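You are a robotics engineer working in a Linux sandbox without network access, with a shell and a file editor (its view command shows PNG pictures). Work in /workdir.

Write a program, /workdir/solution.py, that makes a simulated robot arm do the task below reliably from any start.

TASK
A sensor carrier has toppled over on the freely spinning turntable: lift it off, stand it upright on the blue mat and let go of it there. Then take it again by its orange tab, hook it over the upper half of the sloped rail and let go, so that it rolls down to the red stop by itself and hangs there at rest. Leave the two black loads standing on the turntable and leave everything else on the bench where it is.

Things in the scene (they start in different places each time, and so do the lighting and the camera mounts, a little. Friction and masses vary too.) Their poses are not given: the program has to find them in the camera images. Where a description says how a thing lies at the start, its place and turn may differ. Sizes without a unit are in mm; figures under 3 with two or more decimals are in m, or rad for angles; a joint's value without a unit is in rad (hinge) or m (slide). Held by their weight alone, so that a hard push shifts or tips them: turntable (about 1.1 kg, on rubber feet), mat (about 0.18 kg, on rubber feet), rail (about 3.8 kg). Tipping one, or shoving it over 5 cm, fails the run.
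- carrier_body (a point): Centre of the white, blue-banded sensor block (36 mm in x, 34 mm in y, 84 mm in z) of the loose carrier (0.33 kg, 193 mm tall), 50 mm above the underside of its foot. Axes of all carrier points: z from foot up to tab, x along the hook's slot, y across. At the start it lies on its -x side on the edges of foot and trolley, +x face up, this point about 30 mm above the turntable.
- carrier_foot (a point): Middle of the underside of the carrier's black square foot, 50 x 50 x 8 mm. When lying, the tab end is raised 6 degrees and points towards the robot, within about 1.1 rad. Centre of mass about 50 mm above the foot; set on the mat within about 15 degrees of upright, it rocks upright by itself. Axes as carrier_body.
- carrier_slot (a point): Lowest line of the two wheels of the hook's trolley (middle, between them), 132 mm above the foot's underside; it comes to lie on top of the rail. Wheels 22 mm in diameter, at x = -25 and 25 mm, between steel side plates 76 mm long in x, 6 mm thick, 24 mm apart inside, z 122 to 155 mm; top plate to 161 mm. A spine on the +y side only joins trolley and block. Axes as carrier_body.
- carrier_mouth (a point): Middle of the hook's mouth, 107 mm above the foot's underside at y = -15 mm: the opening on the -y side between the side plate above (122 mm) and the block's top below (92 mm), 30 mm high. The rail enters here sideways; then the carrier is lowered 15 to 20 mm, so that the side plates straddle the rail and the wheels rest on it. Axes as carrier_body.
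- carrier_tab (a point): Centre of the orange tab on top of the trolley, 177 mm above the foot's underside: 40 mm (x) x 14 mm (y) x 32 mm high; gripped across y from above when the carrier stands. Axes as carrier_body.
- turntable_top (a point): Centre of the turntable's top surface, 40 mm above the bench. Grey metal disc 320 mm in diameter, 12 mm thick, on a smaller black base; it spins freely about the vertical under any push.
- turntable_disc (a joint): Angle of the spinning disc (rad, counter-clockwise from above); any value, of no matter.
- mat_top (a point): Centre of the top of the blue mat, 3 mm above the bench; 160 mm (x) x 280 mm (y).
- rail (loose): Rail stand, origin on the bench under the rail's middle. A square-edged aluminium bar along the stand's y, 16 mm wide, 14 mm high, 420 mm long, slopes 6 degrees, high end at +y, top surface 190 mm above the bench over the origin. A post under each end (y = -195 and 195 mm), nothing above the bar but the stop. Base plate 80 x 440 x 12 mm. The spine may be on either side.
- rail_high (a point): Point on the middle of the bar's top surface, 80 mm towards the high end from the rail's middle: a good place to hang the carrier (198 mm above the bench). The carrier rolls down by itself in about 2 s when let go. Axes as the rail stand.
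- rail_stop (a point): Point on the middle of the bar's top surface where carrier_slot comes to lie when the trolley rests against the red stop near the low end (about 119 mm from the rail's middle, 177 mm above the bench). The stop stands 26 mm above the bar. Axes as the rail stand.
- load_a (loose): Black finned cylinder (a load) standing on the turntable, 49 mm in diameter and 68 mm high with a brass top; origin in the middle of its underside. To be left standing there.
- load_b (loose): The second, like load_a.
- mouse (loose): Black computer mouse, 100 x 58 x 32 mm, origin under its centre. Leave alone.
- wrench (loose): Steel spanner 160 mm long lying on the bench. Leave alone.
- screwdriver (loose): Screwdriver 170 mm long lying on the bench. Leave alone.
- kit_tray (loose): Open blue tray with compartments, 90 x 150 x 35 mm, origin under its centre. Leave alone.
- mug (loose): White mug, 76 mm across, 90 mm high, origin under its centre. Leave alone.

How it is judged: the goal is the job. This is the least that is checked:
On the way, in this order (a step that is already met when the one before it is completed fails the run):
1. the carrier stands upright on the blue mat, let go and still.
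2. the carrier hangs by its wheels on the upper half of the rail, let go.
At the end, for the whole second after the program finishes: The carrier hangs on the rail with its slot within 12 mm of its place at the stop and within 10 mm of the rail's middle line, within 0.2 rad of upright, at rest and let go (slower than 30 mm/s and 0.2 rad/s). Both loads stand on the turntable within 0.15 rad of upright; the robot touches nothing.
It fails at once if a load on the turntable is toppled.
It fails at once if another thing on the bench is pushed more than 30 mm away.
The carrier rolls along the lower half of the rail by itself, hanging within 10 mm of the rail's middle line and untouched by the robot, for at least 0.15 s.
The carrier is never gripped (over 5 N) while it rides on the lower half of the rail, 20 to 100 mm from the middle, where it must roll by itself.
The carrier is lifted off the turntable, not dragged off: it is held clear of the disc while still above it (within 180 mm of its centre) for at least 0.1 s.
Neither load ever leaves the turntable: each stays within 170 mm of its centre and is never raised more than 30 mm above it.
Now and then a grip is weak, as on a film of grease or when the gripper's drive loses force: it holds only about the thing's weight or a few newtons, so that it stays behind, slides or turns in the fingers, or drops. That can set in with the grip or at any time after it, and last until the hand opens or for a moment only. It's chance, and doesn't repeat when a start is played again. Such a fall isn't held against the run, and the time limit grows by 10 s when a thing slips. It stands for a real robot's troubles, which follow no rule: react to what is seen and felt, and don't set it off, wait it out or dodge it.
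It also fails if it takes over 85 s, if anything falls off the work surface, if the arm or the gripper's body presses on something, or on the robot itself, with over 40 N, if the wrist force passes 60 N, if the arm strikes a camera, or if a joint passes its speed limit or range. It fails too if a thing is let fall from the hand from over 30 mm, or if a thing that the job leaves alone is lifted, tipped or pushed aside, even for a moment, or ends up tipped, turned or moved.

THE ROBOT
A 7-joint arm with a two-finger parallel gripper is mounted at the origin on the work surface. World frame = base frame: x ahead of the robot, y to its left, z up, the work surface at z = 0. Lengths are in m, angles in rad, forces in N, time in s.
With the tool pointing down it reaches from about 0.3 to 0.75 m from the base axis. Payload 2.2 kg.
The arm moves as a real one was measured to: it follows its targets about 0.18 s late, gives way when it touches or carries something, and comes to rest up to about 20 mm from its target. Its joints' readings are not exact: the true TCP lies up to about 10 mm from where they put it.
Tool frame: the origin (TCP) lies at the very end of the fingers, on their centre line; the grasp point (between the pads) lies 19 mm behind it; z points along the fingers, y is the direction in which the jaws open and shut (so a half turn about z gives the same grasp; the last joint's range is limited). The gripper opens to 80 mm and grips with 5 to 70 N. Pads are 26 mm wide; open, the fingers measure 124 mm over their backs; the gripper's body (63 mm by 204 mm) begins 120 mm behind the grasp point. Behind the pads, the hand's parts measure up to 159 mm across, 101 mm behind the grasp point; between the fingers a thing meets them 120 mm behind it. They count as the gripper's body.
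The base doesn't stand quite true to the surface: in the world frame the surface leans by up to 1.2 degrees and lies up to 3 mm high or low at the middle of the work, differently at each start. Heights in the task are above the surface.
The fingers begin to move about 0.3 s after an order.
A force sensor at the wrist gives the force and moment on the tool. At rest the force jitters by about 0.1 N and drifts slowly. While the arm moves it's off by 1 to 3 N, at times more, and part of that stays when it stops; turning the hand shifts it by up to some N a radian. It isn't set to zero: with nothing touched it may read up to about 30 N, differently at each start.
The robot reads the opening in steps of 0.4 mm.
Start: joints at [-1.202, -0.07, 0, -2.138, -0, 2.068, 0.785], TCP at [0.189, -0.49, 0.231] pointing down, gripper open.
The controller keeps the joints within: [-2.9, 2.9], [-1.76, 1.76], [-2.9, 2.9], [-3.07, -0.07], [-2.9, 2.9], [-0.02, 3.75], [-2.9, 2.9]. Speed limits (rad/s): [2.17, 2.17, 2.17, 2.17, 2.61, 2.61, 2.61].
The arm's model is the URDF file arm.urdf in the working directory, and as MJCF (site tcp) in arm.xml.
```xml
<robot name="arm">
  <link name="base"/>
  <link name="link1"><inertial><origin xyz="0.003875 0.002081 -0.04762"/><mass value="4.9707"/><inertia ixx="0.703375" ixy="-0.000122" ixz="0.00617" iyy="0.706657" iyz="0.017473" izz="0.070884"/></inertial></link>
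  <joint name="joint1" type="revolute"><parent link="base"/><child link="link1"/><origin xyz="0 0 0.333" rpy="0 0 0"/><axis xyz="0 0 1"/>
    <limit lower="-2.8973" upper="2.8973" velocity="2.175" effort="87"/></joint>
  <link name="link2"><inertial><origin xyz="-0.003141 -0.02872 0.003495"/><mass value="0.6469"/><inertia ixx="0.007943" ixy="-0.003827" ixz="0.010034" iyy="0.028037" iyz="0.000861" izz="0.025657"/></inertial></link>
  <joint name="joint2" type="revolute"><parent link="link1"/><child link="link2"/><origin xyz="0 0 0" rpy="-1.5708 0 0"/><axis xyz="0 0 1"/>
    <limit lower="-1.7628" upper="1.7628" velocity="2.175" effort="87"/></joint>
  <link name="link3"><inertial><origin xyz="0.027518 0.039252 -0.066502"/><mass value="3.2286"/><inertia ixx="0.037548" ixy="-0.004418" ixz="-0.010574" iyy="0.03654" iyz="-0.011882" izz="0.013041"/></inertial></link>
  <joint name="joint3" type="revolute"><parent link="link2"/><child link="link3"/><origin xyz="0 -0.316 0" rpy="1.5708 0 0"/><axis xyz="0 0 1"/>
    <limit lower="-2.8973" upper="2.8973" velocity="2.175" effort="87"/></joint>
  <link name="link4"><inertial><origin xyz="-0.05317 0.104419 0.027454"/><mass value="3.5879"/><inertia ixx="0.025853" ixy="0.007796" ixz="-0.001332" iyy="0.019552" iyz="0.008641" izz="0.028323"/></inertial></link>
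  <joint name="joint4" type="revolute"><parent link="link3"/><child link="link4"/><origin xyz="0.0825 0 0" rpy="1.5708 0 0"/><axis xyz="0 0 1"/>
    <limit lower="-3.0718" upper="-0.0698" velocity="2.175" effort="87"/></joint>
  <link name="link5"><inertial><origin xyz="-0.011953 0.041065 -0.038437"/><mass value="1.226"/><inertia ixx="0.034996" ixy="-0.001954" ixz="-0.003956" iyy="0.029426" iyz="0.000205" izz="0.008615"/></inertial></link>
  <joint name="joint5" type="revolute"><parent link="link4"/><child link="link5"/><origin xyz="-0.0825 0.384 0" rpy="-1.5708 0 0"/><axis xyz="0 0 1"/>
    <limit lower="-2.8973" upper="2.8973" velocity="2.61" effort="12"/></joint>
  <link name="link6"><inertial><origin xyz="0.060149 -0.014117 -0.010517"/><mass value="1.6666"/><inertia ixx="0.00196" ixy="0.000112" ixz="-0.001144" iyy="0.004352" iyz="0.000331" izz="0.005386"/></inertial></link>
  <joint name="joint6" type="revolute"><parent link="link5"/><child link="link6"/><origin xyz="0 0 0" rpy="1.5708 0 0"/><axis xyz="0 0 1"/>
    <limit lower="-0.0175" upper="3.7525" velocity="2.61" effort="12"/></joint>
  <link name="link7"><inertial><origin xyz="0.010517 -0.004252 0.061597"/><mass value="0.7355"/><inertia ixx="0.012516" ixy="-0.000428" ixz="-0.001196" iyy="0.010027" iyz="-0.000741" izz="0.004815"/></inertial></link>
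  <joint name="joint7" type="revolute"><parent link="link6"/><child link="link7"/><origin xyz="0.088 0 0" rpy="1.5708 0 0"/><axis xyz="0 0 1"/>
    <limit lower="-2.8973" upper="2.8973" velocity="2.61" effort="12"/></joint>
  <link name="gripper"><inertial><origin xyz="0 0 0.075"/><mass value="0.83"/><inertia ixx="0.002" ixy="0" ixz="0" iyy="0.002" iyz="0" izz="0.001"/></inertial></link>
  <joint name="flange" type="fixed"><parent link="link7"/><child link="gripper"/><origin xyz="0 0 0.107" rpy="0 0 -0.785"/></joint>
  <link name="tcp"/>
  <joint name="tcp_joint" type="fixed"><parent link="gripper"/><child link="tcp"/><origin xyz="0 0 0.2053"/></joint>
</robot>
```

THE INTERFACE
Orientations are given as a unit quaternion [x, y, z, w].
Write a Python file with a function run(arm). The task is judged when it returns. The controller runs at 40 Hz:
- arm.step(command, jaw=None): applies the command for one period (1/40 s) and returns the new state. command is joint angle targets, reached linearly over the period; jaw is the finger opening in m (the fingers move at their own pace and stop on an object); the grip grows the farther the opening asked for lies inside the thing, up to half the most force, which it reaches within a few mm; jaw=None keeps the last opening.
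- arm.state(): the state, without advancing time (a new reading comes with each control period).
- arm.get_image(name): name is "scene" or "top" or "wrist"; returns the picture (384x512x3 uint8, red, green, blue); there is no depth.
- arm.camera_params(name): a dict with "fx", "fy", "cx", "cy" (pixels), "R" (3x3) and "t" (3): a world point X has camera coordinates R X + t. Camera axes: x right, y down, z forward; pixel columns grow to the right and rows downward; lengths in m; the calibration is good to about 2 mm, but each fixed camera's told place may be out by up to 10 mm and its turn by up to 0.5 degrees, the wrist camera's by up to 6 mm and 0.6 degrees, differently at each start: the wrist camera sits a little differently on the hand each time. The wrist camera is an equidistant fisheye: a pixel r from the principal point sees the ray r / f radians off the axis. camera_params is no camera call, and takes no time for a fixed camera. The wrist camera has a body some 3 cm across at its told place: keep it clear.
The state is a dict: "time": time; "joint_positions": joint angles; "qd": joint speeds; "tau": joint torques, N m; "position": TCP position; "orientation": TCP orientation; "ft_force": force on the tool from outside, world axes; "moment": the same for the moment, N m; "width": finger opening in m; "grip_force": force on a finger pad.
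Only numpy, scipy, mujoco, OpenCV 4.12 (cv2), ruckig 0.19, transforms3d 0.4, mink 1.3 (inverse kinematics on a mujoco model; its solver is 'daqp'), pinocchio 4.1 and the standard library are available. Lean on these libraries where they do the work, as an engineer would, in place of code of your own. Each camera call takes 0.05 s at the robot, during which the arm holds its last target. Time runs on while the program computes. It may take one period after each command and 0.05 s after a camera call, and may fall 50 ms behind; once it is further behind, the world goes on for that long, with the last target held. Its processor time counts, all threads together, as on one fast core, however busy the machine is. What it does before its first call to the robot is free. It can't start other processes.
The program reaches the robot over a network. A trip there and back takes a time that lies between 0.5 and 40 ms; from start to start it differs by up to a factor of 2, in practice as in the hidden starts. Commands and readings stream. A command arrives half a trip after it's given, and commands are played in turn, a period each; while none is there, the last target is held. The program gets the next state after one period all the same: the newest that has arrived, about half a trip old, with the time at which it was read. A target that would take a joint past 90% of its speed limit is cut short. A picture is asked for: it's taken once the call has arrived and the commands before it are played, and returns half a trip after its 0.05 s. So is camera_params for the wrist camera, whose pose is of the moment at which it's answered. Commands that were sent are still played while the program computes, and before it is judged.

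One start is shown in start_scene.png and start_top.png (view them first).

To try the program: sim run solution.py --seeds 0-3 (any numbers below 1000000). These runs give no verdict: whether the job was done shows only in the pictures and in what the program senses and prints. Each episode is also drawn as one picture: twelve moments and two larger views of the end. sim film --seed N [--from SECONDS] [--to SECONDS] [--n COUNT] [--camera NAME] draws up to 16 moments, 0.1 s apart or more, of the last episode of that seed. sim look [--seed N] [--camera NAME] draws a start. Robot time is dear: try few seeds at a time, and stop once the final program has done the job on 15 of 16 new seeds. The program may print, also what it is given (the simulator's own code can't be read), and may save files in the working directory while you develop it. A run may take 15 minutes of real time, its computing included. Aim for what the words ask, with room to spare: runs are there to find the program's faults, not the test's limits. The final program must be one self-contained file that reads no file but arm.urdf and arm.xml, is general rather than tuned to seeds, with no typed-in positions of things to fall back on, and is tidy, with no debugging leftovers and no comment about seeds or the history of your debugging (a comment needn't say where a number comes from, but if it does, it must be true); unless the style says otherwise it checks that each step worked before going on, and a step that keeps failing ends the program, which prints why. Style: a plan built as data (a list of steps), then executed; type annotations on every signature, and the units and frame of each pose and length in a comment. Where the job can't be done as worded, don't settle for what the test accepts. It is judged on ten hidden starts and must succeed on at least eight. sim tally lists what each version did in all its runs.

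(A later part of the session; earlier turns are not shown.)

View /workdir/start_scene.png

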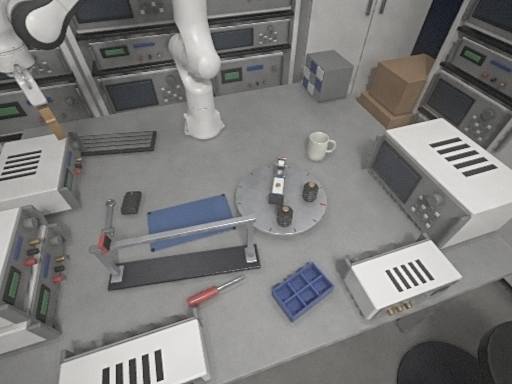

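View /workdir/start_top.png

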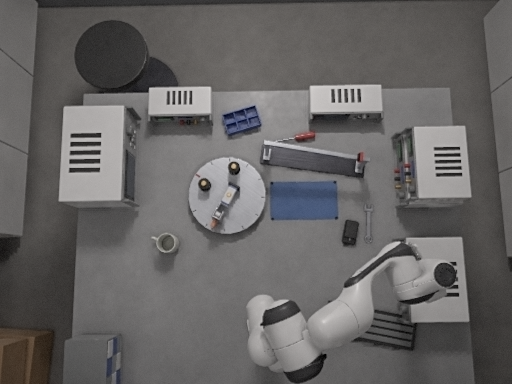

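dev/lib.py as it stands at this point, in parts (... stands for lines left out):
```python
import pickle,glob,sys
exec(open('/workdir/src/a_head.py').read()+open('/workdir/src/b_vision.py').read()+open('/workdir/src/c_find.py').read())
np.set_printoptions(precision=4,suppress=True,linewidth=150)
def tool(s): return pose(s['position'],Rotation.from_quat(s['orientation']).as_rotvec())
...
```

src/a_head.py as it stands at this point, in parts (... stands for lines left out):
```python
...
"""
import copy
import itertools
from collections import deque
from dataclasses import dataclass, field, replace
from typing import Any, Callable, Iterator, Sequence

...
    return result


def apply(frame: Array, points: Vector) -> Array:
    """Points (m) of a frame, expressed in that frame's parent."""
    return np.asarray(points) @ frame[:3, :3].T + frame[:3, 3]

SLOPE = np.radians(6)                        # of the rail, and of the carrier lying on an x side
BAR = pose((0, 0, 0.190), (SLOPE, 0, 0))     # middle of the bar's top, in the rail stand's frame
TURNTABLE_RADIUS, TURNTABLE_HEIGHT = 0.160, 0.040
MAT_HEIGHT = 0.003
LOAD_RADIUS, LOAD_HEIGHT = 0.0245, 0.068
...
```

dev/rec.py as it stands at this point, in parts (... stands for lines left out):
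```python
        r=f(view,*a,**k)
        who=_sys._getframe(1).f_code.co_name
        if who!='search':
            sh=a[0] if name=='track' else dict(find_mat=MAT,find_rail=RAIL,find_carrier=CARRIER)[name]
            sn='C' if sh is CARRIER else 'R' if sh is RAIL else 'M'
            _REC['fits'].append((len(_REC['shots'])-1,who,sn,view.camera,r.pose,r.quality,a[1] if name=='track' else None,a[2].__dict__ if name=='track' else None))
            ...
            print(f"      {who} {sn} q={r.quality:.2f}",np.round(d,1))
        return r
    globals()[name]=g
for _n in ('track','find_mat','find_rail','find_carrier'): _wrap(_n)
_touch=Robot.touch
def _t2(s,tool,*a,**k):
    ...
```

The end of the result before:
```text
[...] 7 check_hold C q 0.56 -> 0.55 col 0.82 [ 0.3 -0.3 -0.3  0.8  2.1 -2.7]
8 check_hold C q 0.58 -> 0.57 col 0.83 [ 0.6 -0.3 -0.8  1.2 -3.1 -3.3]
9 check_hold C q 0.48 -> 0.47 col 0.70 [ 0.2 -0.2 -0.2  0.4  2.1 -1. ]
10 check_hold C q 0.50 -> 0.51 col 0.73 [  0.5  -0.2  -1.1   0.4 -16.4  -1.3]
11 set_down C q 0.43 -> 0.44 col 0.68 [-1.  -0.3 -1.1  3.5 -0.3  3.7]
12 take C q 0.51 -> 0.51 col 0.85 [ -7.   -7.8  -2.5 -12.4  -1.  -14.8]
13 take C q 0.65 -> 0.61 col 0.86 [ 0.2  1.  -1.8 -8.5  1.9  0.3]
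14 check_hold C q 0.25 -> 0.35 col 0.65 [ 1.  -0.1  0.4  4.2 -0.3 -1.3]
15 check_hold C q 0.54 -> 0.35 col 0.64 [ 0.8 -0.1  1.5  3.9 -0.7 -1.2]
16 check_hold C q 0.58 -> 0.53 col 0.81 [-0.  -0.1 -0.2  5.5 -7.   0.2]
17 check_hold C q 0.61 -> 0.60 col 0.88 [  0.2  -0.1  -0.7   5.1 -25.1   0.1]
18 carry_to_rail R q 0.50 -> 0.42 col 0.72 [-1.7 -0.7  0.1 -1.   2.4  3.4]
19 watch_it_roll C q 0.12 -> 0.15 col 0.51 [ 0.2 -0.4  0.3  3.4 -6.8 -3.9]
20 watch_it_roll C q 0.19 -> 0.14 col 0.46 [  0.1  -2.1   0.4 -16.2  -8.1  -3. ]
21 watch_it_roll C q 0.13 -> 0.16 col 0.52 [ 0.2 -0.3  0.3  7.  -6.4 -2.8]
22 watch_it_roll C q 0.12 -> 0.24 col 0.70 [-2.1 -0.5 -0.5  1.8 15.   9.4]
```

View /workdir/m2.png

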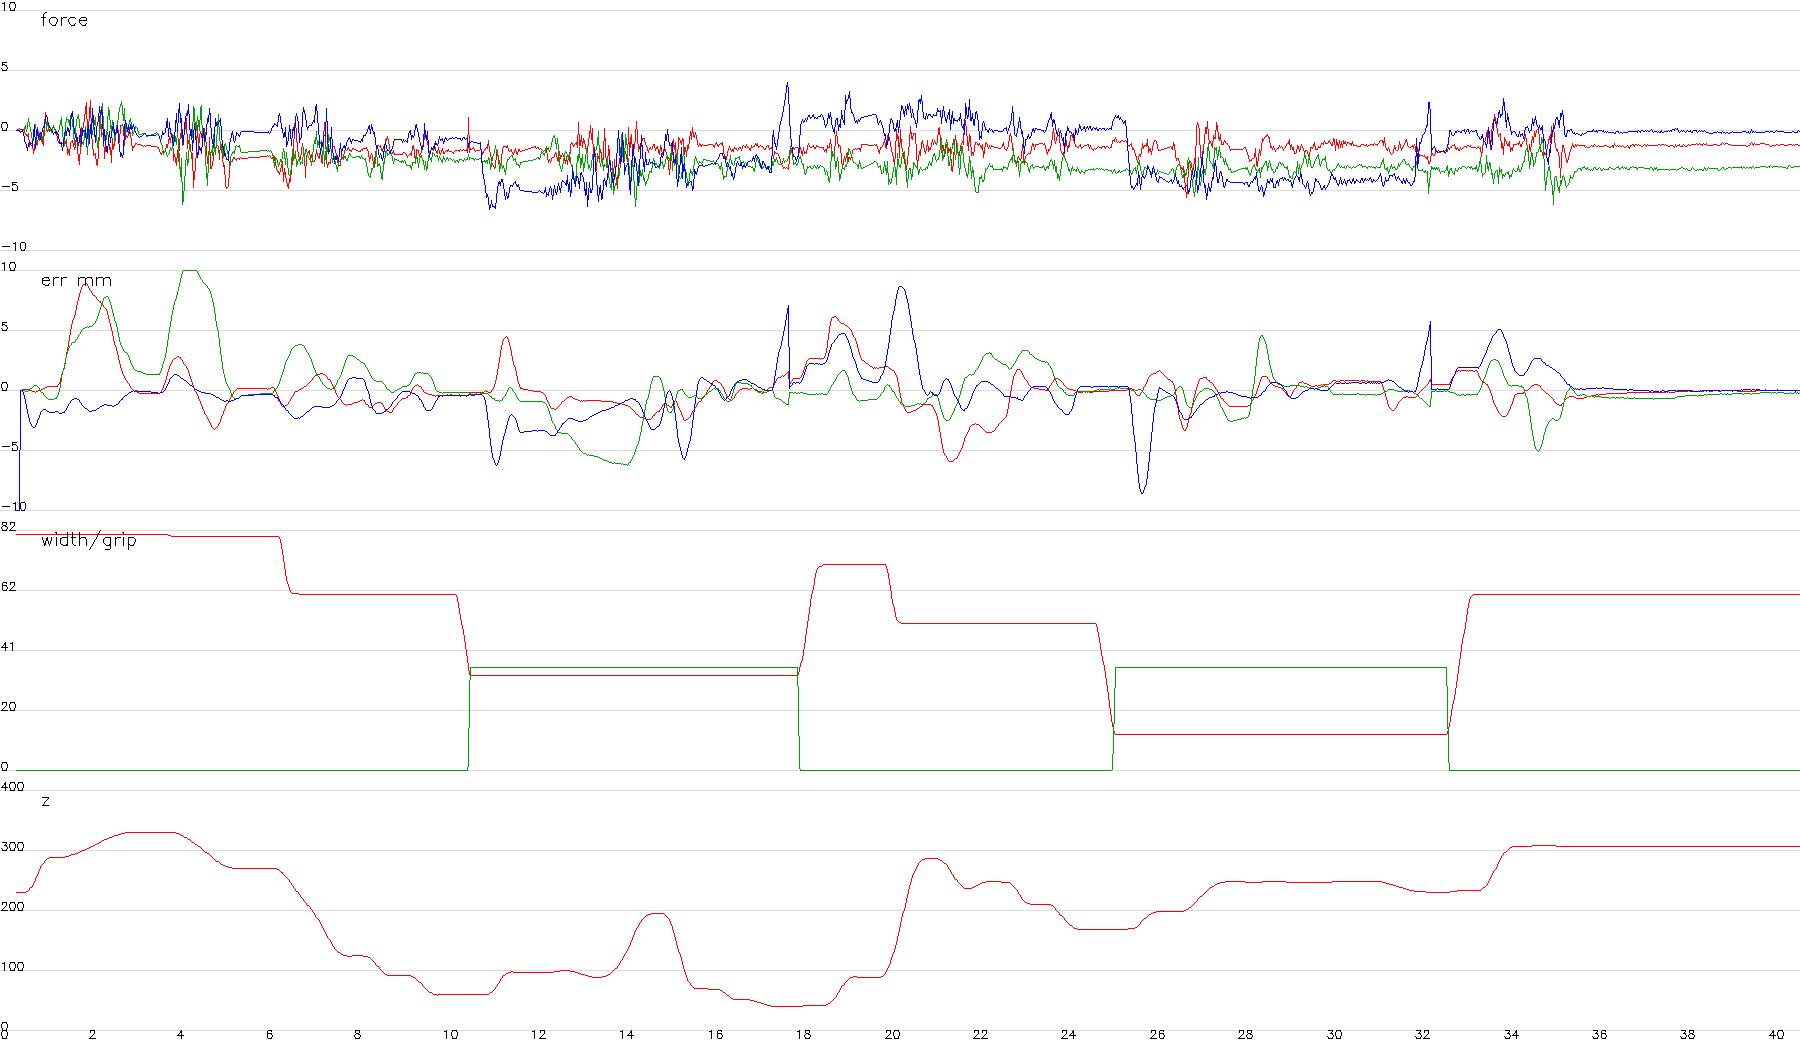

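```bash
cd /workdir; python - <<'E'
s=open('src/b_vision.py').read()
s=s.replace("plain = np.clip(2 - np.maximum(blueness, warmth) / 0.15, 0, 1)","plain = np.clip(2 - channels[..., :2].max(axis=2) / 0.15, 0, 1)")
s=s.replace('''    return max((fit_edges(view, shape, guess, spread, start) for start in (None, centre)),
               key=lambda fit: fit.quality)
''','''    return preferred(*(fit_edges(view, shape, guess, spread, start) for start in (None, centre)))
''')
s=s.replace('''def track(''','''def preferred(likely: Fit, other: Fit) -> Fit:
    """The more likely of two fits, unless the other is clearly better."""
    return other if other.quality > 1.15 * likely.quality else likely


def track(''')
open('src/b_vision.py','w').write(s)

s=open('src/c_find.py').read()
i=s.index('ON_BENCH =');j=s.index('def within_reach')
s=s[:i]+'''ON_BENCH = Spread((0.010, 0.010, 0.006), (0.012, 0.012, 0.025))  # the mat or the rail stand
AT_REST = Spread((0.008, 0.008, 0.005), (0.03, 0.03, 0.05), SLOT)  # the loose carrier
JUST_SEEN = Spread((0.004, 0.004, 0.004), (0.02, 0.02, 0.04), SLOT)  # the same, after a short move


'''+s[j:]
s=s.replace('''def right_way_round''','''def hanging(rail: Array, along: float) -> Array:
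    """Pose of the carrier on the bar, along (m) up from its middle, mouth away from the robot."""
    bar = rail @ BAR
    side = np.sign(rail[:3, 0] @ rail[:3, 3])
    return pinned(frame((0, 0, 0), side * bar[:3, 1], bar[:3, 2]), SLOT, apply(bar, (0, along, 0)))


def find_hanging(view: View, rail: Array) -> Fit:
    """The carrier hanging anywhere on the rail."""
    guesses = [hanging(rail, along) for along in np.arange(STOP_AT, 0.16, 0.005)]
    return search(view, CARRIER, guesses, AT_REST, tries=1, slack=4)


def right_way_round''')
open('src/c_find.py','w').write(s)

s=open('src/a_head.py').read()
s=s.replace('''def apply(''','''def frame(position: Vector, x_axis: Array, z_axis: Array) -> Array:
    """Pose from a position (m) and two perpendicular unit axes, all in the parent frame."""
    result = pose(position)
    result[:3, :3] = np.column_stack([x_axis, np.cross(z_axis, x_axis), z_axis])
    return result


def apply(''')
s=s.replace("TURNTABLE_RADIUS, TURN","STOP_AT = -0.119                             # along the bar: the slot, once at the stop\nTURNTABLE_RADIUS, TURN",1)
open('src/a_head.py','w').write(s)
E
cat > src/e_job.py <<'E'
# ------------------------------------------------------------------------------------ skills

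UP = np.array([0, 0, 1.0])
GOOD_FIT = 0.22      # least quality of a fit that is believed
MARGIN = 0.015       # m kept from everything on free moves
STANDOFF = 0.075     # m behind a grasp, along the fingers, where the approach begins
HOVER = 0.030        # m above its place, where lowering the carrier begins
CONTACT = 4.0        # N of resistance that count as a touch
FIRM_GRIP = 15.0     # N on a pad
HOOK_AT = 0.080      # m up the bar from its middle
ENTRY_LIFT = 0.018   # m from the bar up to the wheels, with the bar in the middle of the mouth
ENTRY_GAP = 0.055    # m sideways from the bar's middle to the carrier's, before hooking


@dataclass(frozen=True)
class Grasp:
    tool: Array      # pose of the tool in the carrier's frame
    width: float     # m across the part that is gripped
    opening: float   # m between the fingers on the way in


@dataclass
class Job:
    """The robot and what it has found out, in the world frame unless noted."""
    robot: Robot
    turntable: Array | None = None   # m, centre of its top
    loads: Sequence[Array] = ()      # m, middles of their undersides
    mat: Array | None = None         # pose
    rail: Array | None = None        # pose
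    carrier: Array | None = None     # pose, as last known while it was loose
    held: Array | None = None        # the carrier's pose in the tool frame, while it is gripped
    berth: Array | None = None       # tool pose at which the gripped carrier would rest safely
    has_stood: bool = False          # the carrier has stood on the mat by itself

    def obstacles(self, swell: float = 0.0) -> list[Array]:
        """Convex solids (m) of the rail stand, turntable, loads (grown by swell, m) and bench."""
        load = cylinder(1000 * (LOAD_RADIUS + swell), (0, 1000 * (LOAD_HEIGHT + swell)))
        return [*(apply(self.rail, corners) for corners in RAIL.solids),
                cylinder(1000 * TURNTABLE_RADIUS, (-1000 * TURNTABLE_HEIGHT, 0), 24) + self.turntable,
                *(load + place for place in self.loads),
                box((-1000, 1000), (-1000, 1000), (-50, 0))]

    def slot_on_bar(self, carrier: Array) -> Array:
        """Where a carrier pose has its slot: m across, along and above the middle of the bar."""
        return apply(inverse(self.rail @ BAR) @ carrier, SLOT)

    def hangs(self) -> bool:
        across, _, above = self.slot_on_bar(self.carrier)
        return self.held is None and bool(np.hypot(across, above) < 0.02)

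    def upright(self) -> bool:
        return lean(self.carrier) < 0.2

    def on_mat(self) -> bool:
        x, y, _ = apply(inverse(self.mat), self.carrier[:3, 3])
        return bool(abs(x) < 0.06 and abs(y) < 0.12)


def believed(fit: Fit, name: str) -> Array:
    """The fit's pose, if it is good enough."""
    if fit.quality < GOOD_FIT:
        raise StepFailed(f"the {name} is not to be seen (fit quality {fit.quality:.2f})")
    return fit.pose


def backed_off(tool: Array, distance: float = STANDOFF) -> Array:
    """A tool pose drawn back along the fingers by a distance (m)."""
    return tool @ pose((0, 0, -distance))


def travel(job: Job, tool: Array, joints: Array | None = None) -> None:
    """Take the tool to a pose, rising straight at either end as far as is needed to keep clear."""
    robot, kinematics = job.robot, job.robot.kinematics
    joints = kinematics.solve_freely(tool, robot.target) if joints is None else joints
    if joints is None:
        raise StepFailed("a pose is out of the arm's reach")
    obstacles = job.obstacles(swell=0.012)
    if job.held is None and job.carrier is not None:
        obstacles += [apply(job.carrier, corners) for corners in CARRIER.solids]
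    room = Clearance(obstacles, max(robot.state["width"], robot.jaw or 0), job.held)

    def exits(start: Array) -> list[Array]:
        """Straight ways up, shortest first, that come no nearer to anything than they begin."""
        origin, needed = kinematics.tool(start), min(MARGIN, room.along(start[None]) - 0.004)
        paths = [kinematics.line(start, nudged(origin, rise * UP)) for rise in (0.03, 0.06, 0.1, 0.15, 0.21)]
        return [start[None]] + [p for p in paths if p is not None and room.along(p) >= needed]

    def cost(ends: tuple[Array, Array]) -> int:
        return sum(len(path) + 2 * (len(path) > 1) for path in ends)

    for leave, arrive in sorted(itertools.product(exits(robot.target), exits(joints)), key=cost):
        across = np.array([leave[-1], arrive[-1]])
        if room.along(across) >= MARGIN:
            for leg in (leave, across, arrive[::-1]):
                if len(leg) > 1:
                    robot.follow(leg, tool_speed=0.45)
            return
    raise StepFailed("there is no clear way to the next pose")


def look_at(job: Job, place: Array, distance: float, slant: bool = True) -> View:
    """A wrist view of a place (m) from a distance (m) off the fingertips.

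    The hand points down or, with slant, leans outwards the more the farther away the place is.
    """
    outwards, radius = unit(place * (1, 1, 0)), np.linalg.norm(place[:2])
    tilt = np.clip(1.6 * (radius - 0.45), 0, 0.45) if slant else 0.0
    aim = frame(outwards * np.clip(radius, 0.38, 0.8 if slant else 0.66) + place * UP,
                np.cos(tilt) * outwards + np.sin(tilt) * UP, np.sin(tilt) * outwards - np.cos(tilt) * UP)
    travel(job, aim @ pose((-0.04, 0, -distance)))
    return job.robot.look()


def await_rest(job: Job, find: Callable[[View], Fit], patience: float) -> None:
    """Watch the carrier until it has kept still over three looks, for up to patience (s)."""
    robot, deadline = job.robot, job.robot.state["time"] + patience
    seen: deque[Array] = deque(maxlen=3)
    while robot.state["time"] < deadline:
        view = robot.look()
        fit = fit_edges(view, CARRIER, job.carrier, JUST_SEEN)
        if fit.quality < 1.5 * GOOD_FIT:
            fit = preferred(fit, find(view))
        if fit.quality < GOOD_FIT:
            seen.clear()
            continue
        job.carrier = fit.pose
        seen.append(view.project(apply(fit.pose, [(0, 0, 0), TAB])))
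        if len(seen) == seen.maxlen and np.ptp(seen, axis=0).max() < 1.0:  # px
            return
    raise StepFailed("the carrier was not seen to come to rest")


def tab_grasps() -> list[Grasp]:
    """From above, the fingertips 6 mm short of the top plate; camera to either side."""
    return [Grasp(frame((0, 0, 0.167), np.array([side, 0, 0]), -UP), 0.014, 0.05) for side in (1, -1)]


def body_grasps(carrier: Array, leans: Vector) -> list[Grasp]:
    """Across the block of the lying carrier, leaning in from the tab end by leans (degrees).

    A lean lets the hand stay above the bench both while the carrier lies and while it stands.
    Grasps with the camera over the foot, where it sees best, come first.
    """
    axis = int(np.argmax(np.abs(carrier[2, :2])))
    top = np.eye(3)[axis] * np.sign(carrier[2, axis])
    height = apply(carrier, BODY)[2] - apply(carrier, np.vstack(CARRIER.solids))[:, 2].min()
    grasps = []
    for side, angle in itertools.product((1, -1), np.radians(leans)):
        cos, sin = np.cos(angle), np.sin(angle)
        along = -(top * cos + UP * sin)
        above = max(0.002, 0.008 + 0.019 * cos + 0.013 * abs(sin) - height)  # fingertips 8 mm clear
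        tip = BODY - 0.003 * UP + above * top - GRASP_POINT[2] * along
        grasps.append(Grasp(frame(tip, side * (top * sin - UP * cos), along),
                            (0.034, 0.038)[axis], 0.06))
    return grasps


def reachable(job: Job, grasps: Sequence[Grasp]) -> Iterator[tuple[Grasp, Array]]:
    """Those grasps that the hand can get at, roomy ones first, with the joints at the standoff."""
    kinematics, cramped = job.robot.kinematics, []
    for grasp in grasps:
        tool = job.carrier @ grasp.tool
        joints = kinematics.solve_freely(backed_off(tool), job.robot.target)
        path = None if joints is None else kinematics.line(joints, tool)
        if path is None:
            continue
        for opening in (grasp.opening, grasp.width + 0.014):
            gap = Clearance(job.obstacles(), opening, None).along(path)
            if gap > 0.005:
                yield replace(grasp, opening=opening), joints
                break
        else:
            if gap > -0.002:
                cramped.append((replace(grasp, opening=opening), joints))
    yield from cramped


def plan_berth(job: Job, held: Array, rests: Sequence[Array], near: Array) -> tuple[Array, Array] | None:
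    """The handiest way to bring the held carrier (tool frame) to one of rests on the mat.

    Rests are poses on the plane z = 0. Returns the tool's pose there and the joints above it.
    """
    kinematics, room = job.robot.kinematics, Clearance(job.obstacles()[:-1], 0.07, held)
    bare = Clearance(job.obstacles(), 0.07, None)
    away = unit((job.mat - job.rail)[:3, 3] @ job.mat[:3, 0] * job.mat[:3, 0])
    middle = 0.45 * (job.mat[:3, 3] + job.turntable)  # the wrist is to stay over known ground
    options = []
    for rest in rests:
        centre = apply(rest, (0, 0, 0.08)) * (1, 1, 0)
        tool = nudged(rest, job.mat[:3, 3] + 0.02 * away - centre) @ inverse(held)
        joints = kinematics.solve_freely(nudged(tool, HOVER * UP), near)
        down = None if joints is None else kinematics.line(joints, tool)
        if down is None or kinematics.line(down[-1], backed_off(tool)) is None:
            continue
        if (gap := room.along(down)) > MARGIN and bare.along(down) > 0.002:
            astray = np.linalg.norm((backed_off(tool, 0.3)[:3, 3] - middle)[:2])
            options.append((kinematics.effort(near, joints) + 6 * astray - 15 * gap, tool, joints))
    return min(options, key=lambda option: option[0])[1:] if options else None


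def grasp_for(job: Job, grasps: Sequence[Grasp], rests: Sequence[Array]) -> tuple[Grasp, Array] | None:
    """The first reachable grasp (with its standoff joints) that can bring it to one of rests."""
    return next((option for option in reachable(job, grasps)
                 if plan_berth(job, inverse(option[0].tool), rests, option[1])), None)


def standing_grasp(job: Job) -> tuple[Grasp, Array] | None:
    """A grasp (with its standoff joints) from which the carrier can be stood on the mat."""
    grasps = tab_grasps() if job.upright() else body_grasps(job.carrier, (40, 33, 26))
    return grasp_for(job, grasps, headings(8))


def take(job: Job, grasp: Grasp, joints: Array, height: float) -> None:
    """Measure the carrier from close by, grip it, and raise it by a height (m)."""
    robot = job.robot
    robot.jaw = grasp.opening
    travel(job, backed_off(job.carrier @ grasp.tool), joints)
    job.carrier = believed(track(robot.look(), CARRIER, job.carrier, AT_REST), "carrier")
    robot.move(backed_off(job.carrier @ grasp.tool, 0.04))
    job.carrier = believed(track(robot.look(), CARRIER, job.carrier, JUST_SEEN), "carrier")
    robot.move(job.carrier @ grasp.tool, speed=0.08)
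    robot.settle(tolerance=0.0015)
    job.held, job.berth = centred(inverse(robot.tool) @ job.carrier), robot.tool
    width = robot.set_jaws(0.0)
    if abs(width - grasp.width) > 0.006:
        raise StepFailed(f"the fingers closed to {1000 * width:.0f} mm")
    if robot.state["grip_force"] < FIRM_GRIP:
        raise StepFailed(f"the grip is weak ({robot.state['grip_force']:.0f} N)")
    robot.gripped = width
    robot.shift(height * UP, speed=0.12)
    require_firm_hold(job, robot.look())


def centred(held: Array) -> Array:
    """The carrier's pose in the tool frame once the jaws have squared and centred it."""
    pivot = apply(inverse(held), GRASP_POINT)
    across = held[:3, :3] @ np.round(held[1, :3])
    turn = Rotation.align_vectors([(0, 1, 0)], [across])[0].as_rotvec()
    square = pinned(nudged(held, (0, 0, 0), turn), pivot, GRASP_POINT)
    return nudged(square, (0, -square[1, 3], 0))


def measure_hold(job: Job, view: View) -> bool:
    """Measure anew how the carrier sits in the fingers; True if it has slid or turned there."""
    local, before = view.rebased(job.robot.tool), job.held
    pivot = apply(inverse(before), GRASP_POINT)
    fit = Fit(before, 0.0)
    for slide, turn in ((0.002, 0.02), (0.008, 0.12), (0.012, 0.5)):  # m, rad
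        fit = preferred(fit, track(local, CARRIER, before,
                                   Spread((slide, 0.0005, slide), (0.008, turn, 0.008), pivot)))
        if slide > 0.002 and fit.quality > 2 * GOOD_FIT:
            break
    job.held = believed(fit, "carrier in the hand")
    return bool(np.linalg.norm(apply(job.held, pivot) - GRASP_POINT) > 0.006
                or np.linalg.norm(offset(before, job.held)[3:]) > 0.15)


def require_firm_hold(job: Job, view: View) -> None:
    if measure_hold(job, view):
        raise StepFailed("the carrier has moved in the fingers")
    if job.robot.state["grip_force"] < FIRM_GRIP:
        raise StepFailed("the grip has gone weak")


def carry(job: Job, rests: Sequence[Array]) -> None:
    """Bring the held carrier to just above the mat, turned as in one of rests (see plan_berth)."""
    for _ in range(2):
        plan = plan_berth(job, job.held, rests, job.robot.target)
        if plan is None:
            raise StepFailed("the carrier cannot be brought to the mat")
        berth, joints = plan
        travel(job, nudged(berth, HOVER * UP), joints)
        job.berth, goal = berth, berth @ job.held
        if not measure_hold(job, job.robot.look()):
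            job.berth = goal @ inverse(job.held)
            return
    raise StepFailed("the carrier keeps moving in the fingers")


def lower(job: Job) -> None:
    """Lower the held carrier into its berth, until the surface bears it."""
    job.robot.settle()
    job.robot.touch(nudged(job.berth, -0.015 * UP), speed=0.03, threshold=CONTACT)


def let_go(job: Job) -> None:
    """Open the fingers and draw them back."""
    robot = job.robot
    if job.held is not None:
        job.carrier, job.held = robot.tool @ job.held, None
    robot.set_jaws(0.06)
    robot.move(backed_off(robot.kinematics.tool(robot.target)))


def hooking_tool(job: Job, gap: float, lift: float) -> Array:
    """Tool pose with the wheels a lift (m) above the bar, and a gap (m) short of it sideways."""
    return hanging(job.rail, HOOK_AT) @ pose((0, gap, lift)) @ inverse(job.held)


def measure_at_rail(job: Job) -> None:
    """Measure the held carrier and the rail in one picture, so that the arm's errors cancel."""
    view = job.robot.look()
    require_firm_hold(job, view)
    hidden = (~view.usable).astype(np.uint8)
    cover(hidden, view.project(apply(job.robot.tool @ job.held, CARRIER.edge_points)))
    spread = Spread((0.005, 0.005, 0.003), (0.008, 0.008, 0.012), apply(BAR, (0, HOOK_AT, 0)))
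    job.rail = believed(track(replace(view, usable=hidden == 0), RAIL, job.rail, spread), "rail")


def try_hooking(job: Job, lift: float) -> bool:
    """Enter at a lift (m, see hooking_tool) and lower; True if the wheels then rest on the bar."""
    robot = job.robot
    robot.move(hooking_tool(job, 0.036, lift))
    robot.settle()
    if robot.touch(hooking_tool(job, 0, lift), speed=0.035, threshold=CONTACT + 1):
        return False
    robot.settle(tolerance=0.001)
    if robot.touch(hooking_tool(job, 0, -0.010), speed=0.025, threshold=CONTACT):
        return bool(job.slot_on_bar(robot.tool @ job.held)[2] < 0.006)  # else a plate is on top
    measure_hold(job, robot.look())  # a weak grip gives way before the wrist feels the bar
    return bool(abs(job.slot_on_bar(robot.tool @ job.held)[2]) < 0.006)


# ------------------------------------------------------------------------------------- steps

def survey(job: Job) -> None:
    """Find the fixtures from above, calibrate the wrist camera, and measure them with it."""
    robot = job.robot
    top = robot.look_from_top()
    turntable = find_turntable(top)
    mat, rail = believed(find_mat(top), "mat"), believed(find_rail(top), "rail")
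    job.turntable, job.mat, job.rail = turntable, mat, rail
    robot.shift(0.06 * UP, speed=0.45)
    view = look_at(job, (mat[:3, 3] + rail[:3, 3]) / 2, 0.33, slant=False)
    robot.mount = calibrate_mount(view.rebased(robot.tool), robot.state["width"]) @ robot.mount
    view = robot.look()
    job.mat = believed(find_mat(view), "mat")
    error = (job.mat - mat)[:3, 3] * (1, 1, 0)  # of the top camera
    job.turntable = turntable + error
    job.rail = believed(track(view, RAIL, nudged(rail, error), ON_BENCH), "rail")
    job.carrier = pose(job.turntable)


def locate(job: Job) -> None:
    """Look for the loose carrier where it was last known, then farther round."""
    def find(view: View) -> Fit:
        return preferred(find_carrier(view, job.turntable), find_hanging(view, job.rail))

    job.robot.jaw = 0.08
    last = apply(job.carrier, BODY) * (1, 1, 0) + 0.04 * UP
    looks = ((last, 0.24, True), (last, 0.33, False), (job.mat[:3, 3], 0.36, True),
             (job.turntable, 0.32, False), (job.rail[:3, 3] + 0.1 * UP, 0.25, True))
    for place, distance, slant in looks:
        fit = find(look_at(job, place, distance, slant))
        if fit.quality > 1.5 * GOOD_FIT:
            break
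    job.carrier = believed(fit, "carrier")
    await_rest(job, find, patience=10)
    if len(loads := find_loads(job.robot.look(), job.turntable)) >= len(job.loads):
        job.loads = loads


def turn_round(job: Job) -> None:
    """Lay a carrier that lies the wrong way round onto the mat, tab towards the robot."""
    rest = max(resting_poses(), key=lambda rest: rest[2, :3] @ job.carrier[2, :3])
    rests = [turn @ rest for turn in headings(16) if (turn @ rest)[:3, 2] @ unit(job.mat[:3, 3]) < -0.5]
    option = grasp_for(job, body_grasps(job.carrier, (0, 15, -15, -30)), rests)
    if option is None:
        raise StepFailed("the hand cannot get at the carrier")
    take(job, *option, height=0.04)
    carry(job, rests)
    lower(job)
    let_go(job)


def pick_up(job: Job) -> None:
    option = standing_grasp(job)
    if option is None:
        raise StepFailed("the hand cannot get at the carrier")
    take(job, *option, height=0.04)


def stand_on_mat(job: Job) -> None:
    """Turn the carrier upright, set it down, let go, and see that it stands."""
    carry(job, headings(12))
    lower(job)
    let_go(job)
    view = job.robot.look()
    job.carrier = believed(track(view, CARRIER, job.carrier, JUST_SEEN), "carrier")
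    if not (job.upright() and job.on_mat()):
        raise StepFailed("the carrier does not stand on the mat")
    job.carrier, job.has_stood = right_way_round(view, job.carrier), True


def take_tab(job: Job) -> None:
    """Grip the standing carrier's tab, the way round that needs the least turning, and lift it."""
    robot, options = job.robot, []
    job.has_stood = True
    for grasp, joints in reachable(job, tab_grasps()):
        hooked = robot.kinematics.solve_freely(hanging(job.rail, HOOK_AT) @ grasp.tool, joints)
        if hooked is not None:
            effort = robot.kinematics.effort(robot.target, joints) + robot.kinematics.effort(joints, hooked)
            options.append((effort, grasp, joints))
    if not options:
        raise StepFailed("the hand cannot get at the tab")
    take(job, *min(options, key=lambda option: option[0])[1:], height=HOVER)


def hook_on(job: Job) -> None:
    """Bring the mouth over the bar and lower the wheels onto it, higher or lower if it snags."""
    travel(job, hooking_tool(job, ENTRY_GAP, ENTRY_LIFT))
    for lift in ENTRY_LIFT + np.array([0, 0.005, -0.005]):
        measure_at_rail(job)
        if try_hooking(job, lift):
            return
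        across = abs(job.slot_on_bar(job.robot.tool @ job.held)[0])
        job.robot.move(hooking_tool(job, across, lift), speed=0.06)
        job.robot.move(hooking_tool(job, ENTRY_GAP, lift), speed=0.06)
    raise StepFailed("the hook does not go over the bar")


def watch_it_roll(job: Job) -> None:
    """See the carrier come to rest at the stop."""
    job.robot.jaw = 0.08
    job.carrier = hanging(job.rail, STOP_AT)
    view = look_at(job, apply(job.carrier, (0, 0, 0.11)), 0.2)
    job.rail = believed(track(view, RAIL, job.rail, ON_BENCH), "rail")
    job.carrier = find_hanging(view, job.rail).pose
    await_rest(job, lambda view: find_hanging(view, job.rail), patience=8)
    short = job.slot_on_bar(job.carrier)[1] - STOP_AT
    if not (job.hangs() and job.upright()) or abs(short) > 0.012:
        raise StepFailed(f"the carrier does not hang at the stop ({1000 * short:.0f} mm short)")
    job.robot.wait(1.5)  # for any sway too small to be seen


def free_the_hand(job: Job) -> None:
    """After a failure: put down what is still held, and open the hand."""
    robot = job.robot
    if robot.gripped is not None:
        try:
            if np.linalg.norm((robot.tool - job.berth)[:3, 3]) > 2 * HOVER:
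                travel(job, nudged(job.berth, HOVER * UP))
            lower(job)
        except StepFailed as failure:
            print(f"while putting the carrier down: {failure}")
            if robot.gripped is not None:
                raise
    if job.held is not None:
        let_go(job)
        job.carrier = nudged(job.carrier, -job.carrier[2, 3] * UP)


# -------------------------------------------------------------------------------------- plan

@dataclass(frozen=True)
class Step:
    name: str
    action: Callable[[Job], None]     # raises StepFailed unless it has worked
    needed: Callable[[Job], bool]


def unsurveyed(job: Job) -> bool:
    return job.carrier is None


def always(job: Job) -> bool:
    return True


def must_be_stood(job: Job) -> bool:
    return not (job.hangs() or job.upright() and (job.has_stood or job.on_mat()))


def lies_awkwardly(job: Job) -> bool:
    return must_be_stood(job) and not job.upright() and standing_grasp(job) is None


def in_hand(job: Job) -> bool:
    return job.held is not None


def off_the_rail(job: Job) -> bool:
    return not job.hangs()


PLAN = [
    Step("survey the bench", survey, unsurveyed),
    Step("find the carrier", locate, always),
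    Step("turn it round", turn_round, lies_awkwardly),
    Step("pick it up", pick_up, must_be_stood),
    Step("stand it on the mat", stand_on_mat, in_hand),
    Step("take it by the tab", take_tab, off_the_rail),
    Step("hook it over the rail", hook_on, in_hand),
    Step("let it go", let_go, in_hand),
    Step("watch it roll to the stop", watch_it_roll, always),
]
MOST_FAILURES = 4  # of any one step


def execute(plan: Sequence[Step], job: Job) -> None:
    """Do the steps that are needed; after a failure, free the hand and go through them again."""
    failures: Counter[str] = Counter()
    while True:
        try:
            for step in plan:
                if step.needed(job):
                    step.action(job)
                    print(f"{job.robot.state['time']:5.1f} s  done: {step.name}")
            return
        except StepFailed as failure:
            print(f"{job.robot.state['time']:5.1f} s  FAILED: {step.name}: {failure}")
            failures[step.name] += 1
            free_the_hand(job)
            if failures[step.name] >= MOST_FAILURES:
                raise StepFailed(f"'{step.name}' keeps failing: {failure}") from failure


def run(arm: Any) -> None:
    kinematics = Kinematics()
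    try:
        execute(PLAN, Job(Robot(arm, kinematics)))
    except StepFailed as failure:
        print(f"giving up: {failure}")
E
sed -i 's/import dataclass, field, replace/import dataclass, replace/; s/import deque/import Counter, deque/' src/a_head.py; sed -i "s/for _n in ('track','find_mat','find_rail','find_carrier')/for _n in ('track','find_mat','find_rail','find_carrier','find_hanging')/; s/find_carrier=CARRIER)/find_carrier=CARRIER,find_hanging=CARRIER)/" dev/rec.py; sh build.sh;  python dev/refit.py data/run_221695259.pkl; sim run dev/recorded.py --seeds 1-3
```

```text
data/run_221695259.pkl
3 survey R q 0.64 -> 0.64 col 0.92 [ 0.3  1.  -3.6 -4.8  8.3  3.4]
5 take C q 0.58 -> 0.60 col 0.86 [-6.1  4.  -1.8  0.2  7.6 13.4]
6 take C q 0.61 -> 0.60 col 0.87 [ 0.   0.9  0.2  1.6 -0.9 -4.4]
7 check_hold C q 0.56 -> 0.57 col 0.85 [ 0.2 -0.3 -0.2  0.7  2.2 -2.6]
8 check_hold C q 0.58 -> 0.59 col 0.86 [ 0.6 -0.3 -0.8  1.2 -3.1 -3.3]
9 check_hold C q 0.48 -> 0.51 col 0.76 [ 0.2 -0.2 -0.2  0.4  2.2 -1. ]
10 check_hold C q 0.50 -> 0.54 col 0.77 [  0.4  -0.2  -1.1   0.4 -16.   -1.3]
11 set_down C q 0.43 -> 0.49 col 0.75 [-1.  -0.3 -1.   3.6 -0.3  3.7]
12 take C q 0.51 -> 0.38 col 0.70 [ -7.   -6.4  -0.8   5.2  -1.5 -13.3]
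13 take C q 0.65 -> 0.61 col 0.87 [ 0.2  1.  -1.8 -8.5  1.9  0.3]
14 check_hold C q 0.25 -> 0.35 col 0.65 [ 1.  -0.1  0.4  4.2 -0.3 -1.3]
15 check_hold C q 0.54 -> 0.35 col 0.64 [ 0.8 -0.1  1.5  3.9 -0.7 -1.2]
16 check_hold C q 0.58 -> 0.52 col 0.81 [-0.1 -0.1 -0.2  5.6 -5.3  0.2]
17 check_hold C q 0.61 -> 0.54 col 0.81 [  0.2  -0.1  -0.7   5.5 -10.1   0.2]
18 carry_to_rail R q 0.50 -> 0.42 col 0.72 [-1.7 -0.7  0.1 -1.   2.4  3.4]
19 watch_it_roll C q 0.12 -> 0.15 col 0.51 [ 0.2 -0.4  0.3  3.4 -6.8 -3.9]
20 watch_it_roll C q 0.19 -> 0.14 col 0.46 [  0.1  -2.1   0.4 -16.2  -8.1  -3. ]
21 watch_it_roll C q 0.13 -> 0.16 col 0.52 [ 0.2 -0.3  0.3  7.  -6.4 -2.8]
22 watch_it_roll C q 0.12 -> 0.24 col 0.70 [-2.1 -0.5 -0.5  1.8 15.   9.4]
seed 1: stopped at 85.00 s: out of time (85.0 s, 7.26 s of it while the program computed)
  peaks (forces smoothed over 0.04 s; joint_speed as a share of its limit): {'wrist_N': 7.1, 'joint_speed': 0.58}
  printed:
          survey M q=0.84 [ 394.9 -141.4    1.1]
          survey R q=0.35 [ 578.9 -184.5    1.2]
          survey M q=0.85 [ 401.7 -179.5    5.6]
          survey R q=0.29 [ 1.4 -4.   1.8 -1.5 12.7 -3.7]
      3.3 s  done: survey the bench
          find C q=0.53 [597.9 131.2  66.3]
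          find C q=0.10 [ 601.3 -295.3   52.8]
      6.3 s  done: find the carrier
          take C q=0.58 [-7.1  7.4 -3.1  7.4  8.7 15.1]
          take C q=0.53 [-0.   0.   0.   4.6 -0.7 -6.5]
          measure_hold C q=0.54 [-0.  -0.2 -0.3  1.1  0.5 -1. ]
          measure_hold C q=0.54 [ 0.  -0.2 -0.5  1.1 -1.4 -1. ]
     13.4 s  done: pick it up
          measure_hold C q=0.57 [ 0.2 -0.1  0.2  0.7  0.7 -0.1]
          measure_hold C q=0.57 [ 0.2 -0.1  0.4  0.7  2.9 -0.2]
          touch True short by [ 1.1 -0.7 15.1]
          stand_on_mat C q=0.54 [  4.   -1.5   1.4   3.1   6.8 -13.7]
     21.7 s  done: stand it on the mat
     21.7 s  FAILED: take it by the tab: there is no clear way to the next pose
          find C q=0.18 [ 379.9 -189.1    0.1]
          find C q=0.06 [578.2 -67.9  83.4]
          find C q=0.57 [ 371.8 -192.5   -0.1]
          find C q=0.06 [578.1 -72.4  81.7]
     27.4 s  done: find the carrier
          take C q=0.44 [ 1.7  4.6  0.2  1.5 -8.3 10.2]
          take C q=0.35 [ 0.5  2.   0.1  2.7 -3.3  3.3]
          measure_hold C q=0.18 [-0.7 -0.  -0.5  0.1  2.1 -0. ]
          measure_hold C q=0.31 [-2.5  0.   1.1  0.2 26.6 -0.1]
          measure_hold C q=0.31 [-2.6  0.   1.3  0.2 27.2 -0. ]
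     33.0 s  done: take it by the tab
          measure_hold C q=0.32 [  0.3  -0.1   0.1   0.7 -13.9  -0.4]
          measure_hold C q=0.31 [  0.8  -0.1  -0.7   0.9 -16.6  -0.4]
          measure_hold C q=0.31 [  0.8  -0.1  -0.8   0.9 -16.8  -0.4]
          measure_at_rail R q=0.43 [-0.1  2.1 -0.3  1.7  0.3  3.7]
          touch True short by [-20.8  -4.1  -0.5]
          measure_hold C q=0.33 [ 0.2 -0.1 -0.1  0.7 -4.1 -0.1]
          measure_hold C q=0.33 [ 0.5 -0.1 -0.8  0.8 -5.6 -0.2]
          measure_hold C q=0.33 [ 0.5 -0.1 -0.9  0.9 -5.8 -0.2]
          measure_at_rail R q=0.44 [ 0.4  0.1  0.1 -0.2  0.6 -2.8]
          touch True short by [-20.1  -5.3  -0.4]
          measure_hold C q=0.31 [ 0.2 -0.  -0.1  0.3 -1.2  0.1]
          measure_hold C q=0.32 [ 0.3 -0.  -0.6  0.4 -1.8  0.1]
          measure_hold C q=0.32 [ 0.3 -0.  -0.7  0.5 -2.   0.1]
          measure_at_rail R q=0.44 [ 0.6  0.3  0.1 -0.1  0.9 -1.2]
          touch True short by [-20.7  -5.7  -0.1]
     46.2 s  FAILED: hook it over the rail: the hook does not go over the bar
          touch True short by [ 0.6  0.3 15.1]
          find C q=0.14 [293.3 -19.6  25. ]
          find C q=0.04 [567.  -72.1  80.1]
          find C q=0.75 [ 373.7 -193.     0.8]
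          find C q=0.07 [580.3 -69.5  81.8]
     56.7 s  done: find the carrier
          take C q=0.57 [  1.3   3.5   1.2 -12.4   0.7   6. ]
          take C q=0.46 [ 0.6  1.7  0.4 -0.6 -0.1  3.5]
          measure_hold C q=0.34 [-1.5 -0.  -0.2  0.6 -4.1 -0.2]
          measure_hold C q=0.29 [-3.   0.   2.2  0.2  1.8  0.1]
          measure_hold C q=0.29 [-3.1  0.   2.5  0.1  2.4  0.1]
     62.2 s  done: take it by the tab
          measure_hold C q=0.36 [ -0.3  -0.1   0.3   0.6 -10.   -0.3]
          measure_hold C q=0.36 [-0.6 -0.1  1.6  0.5 -9.6 -0.3]
          measure_hold C q=0.36 [-0.7 -0.1  1.8  0.5 -9.3 -0.2]
          measure_at_rail R q=0.40 [ 0.9  0.3 -0.1  0.1 -1.2 -1.5]
          touch True short by [-20.6  -4.9  -0.5]
          measure_hold C q=0.39 [ 0.2 -0.1  0.5  0.7 -4.9 -0.3]
          measure_hold C q=0.36 [-0.3 -0.   1.5  0.4 -3.7 -0.1]
          measure_hold C q=0.36 [-0.4 -0.   1.7  0.3 -3.3 -0. ]
          measure_at_rail R q=0.44 [ 0.7  0.  -0.  -0.1 -0.5 -5.1]
          touch True short by [-20.3  -4.5  -0.4]
          measure_hold C q=0.42 [-0.  -0.1  0.2  0.5  1.2 -0.2]
          measure_hold C q=0.37 [-0.6 -0.   1.4  0.2  2.6  0.1]
          measure_hold C q=0.37 [-0.7 -0.   1.5  0.1  2.8  0.1]
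          measure_at_rail R q=0.45 [ 0.9  0.1  0.2 -0.3  1.1 -2.4]
          touch True short by [-20.8  -5.5  -0. ]
     75.1 s  FAILED: hook it over the rail: the hook does not go over the bar
          touch True short by [ 0.5  0.2 15. ]
          find C q=0.14 [293.6 -20.2  25. ]
          find C q=0.04 [570.7 -71.5  80.2]
          find C q=0.77 [ 374.4 -192.6    0.9]
          find C q=0.05 [548.7 -45.8  79.5]
seed 2: stopped at 85.00 s: out of time (85.0 s, 5.92 s of it while the program computed)
  peaks (forces smoothed over 0.04 s; joint_speed as a share of its limit): {'wrist_N': 7.19, 'joint_speed': 0.58}
  printed:
          survey M q=0.85 [ 402.9 -202.     0.8]
          survey R q=0.65 [ 638.1 -207.7    0.6]
          survey M q=0.80 [ 385.7 -223.5   -1.1]
          survey R q=0.48 [-1.9  4.3  0.2 -0.6 11.2 -7.7]
      3.2 s  done: survey the bench
          find C q=0.72 [501.5  25.6  68.3]
          find C q=0.07 [ 628.5 -294.2   50.6]
      6.3 s  done: find the carrier
          take C q=0.59 [ -4.7   8.3   2.   -9.5   0.5 -10.2]
          take C q=0.55 [-0.7  0.3 -0.3  1.8  1.1  9.5]
          measure_hold C q=0.51 [-1.5 -0.  -0.5 -0.3 -1.2  0.7]
          measure_hold C q=0.50 [-1.5 -0.  -0.7 -0.3 -2.5  0.8]
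     12.7 s  done: pick it up
          measure_hold C q=0.45 [ 0.2 -0.1 -0.  -0.1  1.   0.2]
          measure_hold C q=0.45 [ 0.2 -0.1 -0.2  0.1  0.9  0. ]
          touch True short by [ 0.1  0.1 15.8]
          stand_on_mat C q=0.45 [  0.4  -1.4   1.1  -5.6 -15.9  -2.7]
     20.3 s  done: stand it on the mat
     20.3 s  FAILED: take it by the tab: there is no clear way to the next pose
          find C q=0.44 [ 358.  -230.8   -1.5]
          find C q=0.04 [ 617.1 -200.5   60.8]
     24.2 s  done: find the carrier
          take C q=0.65 [ 1.4  2.5 -0.8  9.5 -4.6  2.4]
          take C q=0.46 [ 0.7  1.9 -0.3  4.6 -2.6  4.6]
          measure_hold C q=0.36 [-1.1 -0.  -0.3  0.5 -2.5  0. ]
          measure_hold C q=0.35 [-1.1 -0.  -0.8  0.5 -1.7 -0. ]
          measure_hold C q=0.35 [-1.1 -0.  -0.9  0.5 -1.7 -0. ]
     29.8 s  done: take it by the tab
          measure_hold C q=0.38 [-0.1  0.1 -0.3 -0.8 15.   0.5]
          measure_hold C q=0.40 [-0.4  0.1 -0.3 -0.9 16.9  0.6]
          measure_hold C q=0.40 [-0.4  0.1 -0.3 -0.9 17.   0.6]
          measure_at_rail R q=0.37 [-0.7 -0.1  0.5 -0.4  3.6 -2.4]
          touch False short by [-0.3 -0.5 -0.2]
          touch False short by [ 0.4 -0.4  1.8]
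          measure_hold C q=0.24 [-0.1  0.  -0.2  0.9  3.7  0.3]
          measure_hold C q=0.25 [ 0.1  0.  -0.9  0.7  4.6  0.3]
          measure_hold C q=0.25 [ 0.3  0.  -1.1  0.7  4.   0.3]
          measure_hold C q=0.40 [ 0.   0.  -0.  -1.1  3.1  0.4]
          measure_hold C q=0.41 [-0.1  0.  -0.1 -1.1  3.7  0.4]
          measure_hold C q=0.41 [-0.1  0.  -0.1 -1.1  3.7  0.4]
          measure_at_rail R q=0.40 [ 4.3  0.4  0.6 -0.9  3.1  1.8]
          touch True short by [-21.9  -2.7  -0.5]
          measure_hold C q=0.42 [-0.1  0.   0.  -0.5 -1.4  0. ]
          measure_hold C q=0.42 [-0.3  0.   0.5 -0.7 -1.2  0. ]
          measure_hold C q=0.42 [-0.3  0.   0.4 -0.6 -1.   0. ]
          measure_at_rail R q=0.49 [ 1.   0.1  0.1 -0.1  0.1 -5.3]
          touch False short by [ 0.4 -1.5  0.3]
          touch False short by [-0.3 -0.2  1.5]
          measure_hold C q=0.27 [0.  0.  0.  0.8 0.1 0.1]
          measure_hold C q=0.27 [-0.   0.   0.1  0.8  0.3  0.1]
          measure_hold C q=0.27 [-0.   0.   0.1  0.8  0.3  0.1]
     47.7 s  FAILED: hook it over the rail: the hook does not go over the bar
          touch True short by [ 0.5 -0.1 14.9]
          find C q=0.65 [ 353.1 -227.     0.4]
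          find C q=0.05 [ 620.7 -205.6   61.4]
     55.3 s  done: find the carrier
          take C q=0.71 [  1.5   0.3  -2.9 -25.9 -19.8   0.4]
          take C q=0.59 [ 0.3  0.8 -2.  -7.7 -5.3  1.9]
          measure_hold C q=0.42 [ 0.7  0.1  0.4 -0.4  5.9  0.5]
          measure_hold C q=0.45 [ 0.4  0.1  1.9 -0.4  7.3  0.6]
          measure_hold C q=0.45 [ 0.4  0.1  2.2 -0.4  7.5  0.6]
     61.0 s  done: take it by the tab
          measure_hold C q=0.40 [ 0.6  0.1  0.  -1.4  8.   0.6]
          measure_hold C q=0.40 [ 0.8  0.1 -0.2 -1.4  7.6  0.6]
          measure_hold C q=0.39 [ 0.8  0.1 -0.3 -1.4  7.5  0.6]
          measure_at_rail R q=0.46 [ 0.5  0.3 -0.  -0.  -0.9 -0.7]
          touch True short by [-24.4  -3.   -0.3]
          measure_hold C q=0.39 [-0.   0.  -0.1 -0.9  2.7  0.3]
          measure_hold C q=0.39 [-0.   0.  -0.1 -0.9  2.9  0.3]
          measure_hold C q=0.39 [-0.   0.  -0.1 -0.9  3.   0.3]
          measure_at_rail R q=0.49 [ 0.1  0.1  0.  -0.1 -0.3 -1.8]
          touch True short by [-23.5  -3.   -0.4]
          measure_hold C q=0.40 [ 0.1  0.   0.1 -0.6  0.2  0.1]
          measure_hold C q=0.40 [ 0.   0.   0.2 -0.6  0.2  0.1]
          measure_hold C q=0.40 [ 0.1  0.   0.1 -0.6  0.1  0.1]
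          measure_at_rail R q=0.47 [ 1.3  0.2  0.1 -0.1  0.4 -3.9]
          touch True short by [-24.1  -3.5  -0.4]
     73.4 s  FAILED: hook it over the rail: the hook does not go over the bar
          touch True short by [ 1.5 -0.1 15.1]
          find C q=0.47 [ 360.4 -230.9   -1.5]
          find C q=0.05 [ 622.  -204.5   61.5]
     82.4 s  done: find the carrier
          take C q=0.67 [1.1 1.7 0.3 5.8 3.8 3.2]
seed 3: ran (62.14 s, 6.18 s of it while the program computed)
  peaks (forces smoothed over 0.04 s; joint_speed as a share of its limit): {'wrist_N': 4.1, 'joint_speed': 0.46}
  printed:
          survey M q=0.85 [418.  -74.1   1. ]
          survey R q=0.55 [ 606.2 -146.7    0.9]
          survey M q=0.86 [416.8 -79.7  -4.3]
          survey R q=0.47 [-2.8  5.9  1.6  1.9 14.9 -8.6]
      3.5 s  done: survey the bench
          find C q=0.52 [604.7 244.   65.7]
          find C q=0.03 [ 593.8 -235.6   50.2]
      6.4 s  done: find the carrier
          take C q=0.55 [-1.9  7.  -0.2  5.2 -9.9 15.8]
          take C q=0.61 [-1.6  2.1 -0.7 -0.4 -0.9 -0.2]
          measure_hold C q=0.60 [-0.4 -0.2 -0.2 -1.4  2.3  1.4]
          measure_hold C q=0.60 [-0.4 -0.2 -0.1 -1.4  4.7  1.2]
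     13.7 s  done: pick it up
     13.7 s  FAILED: stand it on the mat: there is no clear way to the next pose
          touch True short by [ 2.1  1.2 15.1]
          find C q=0.67 [607.4 244.3  64.7]
          find C q=0.05 [ 592.2 -250.4   48.6]
     21.1 s  done: find the carrier
          take C q=0.57 [-1.6  7.5  0.8  3.5 -8.2 13.2]
          take C q=0.60 [-1.3  1.5 -0.3 -0.3 -1.5 -1. ]
          measure_hold C q=0.62 [-0.5 -0.2 -0.1 -1.2  1.2  1.3]
          measure_hold C q=0.62 [-0.6 -0.2  0.1 -1.3  4.8  1.1]
     27.9 s  done: pick it up
     27.9 s  FAILED: stand it on the mat: there is no clear way to the next pose
          touch True short by [ 1.7  1.  15.1]
          find C q=0.65 [610.  244.2  64.8]
          find C q=0.05 [ 592.2 -250.4   48.6]
     35.2 s  done: find the carrier
          take C q=0.53 [-1.3  6.8  0.8  5.  -8.8 15.6]
          take C q=0.60 [-1.5  2.  -0.5 -0.5 -1.  -3.2]
          measure_hold C q=0.61 [-0.4 -0.2 -0.1 -1.   1.5  0.4]
          measure_hold C q=0.60 [-0.5 -0.2  0.  -1.   4.5  0.4]
     42.1 s  done: pick it up
     42.1 s  FAILED: stand it on the mat: there is no clear way to the next pose
          touch True short by [ 2.   1.2 15.1]
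          find C q=0.67 [612.9 244.4  65.1]
          find C q=0.06 [ 592.3 -250.4   48.6]
     49.5 s  done: find the carrier
          take C q=0.51 [-1.1  6.5  0.7  6.3 -7.3 17.3]
          take C q=0.61 [-1.6  2.1 -0.4 -1.3 -1.8 -3.1]
          measure_hold C q=0.60 [-0.3 -0.2 -0.  -1.5  1.2  0.4]
          measure_hold C q=0.60 [-0.4 -0.2  0.1 -1.5  3.1  0.4]
     56.2 s  done: pick it up
     56.2 s  FAILED: stand it on the mat: there is no clear way to the next pose
          touch True short by [ 1.8  1.1 15.1]
    giving up: 'stand it on the mat' keeps failing: there is no clear way to the next pose
    data/run_222002753.pkl
seed 1 drawn, picture: /workdir/pics/film_5_1.png
seed 2 drawn, picture: /workdir/pics/film_5_2.png
seed 3 drawn, picture: /workdir/pics/film_5_3.png
3 run
```

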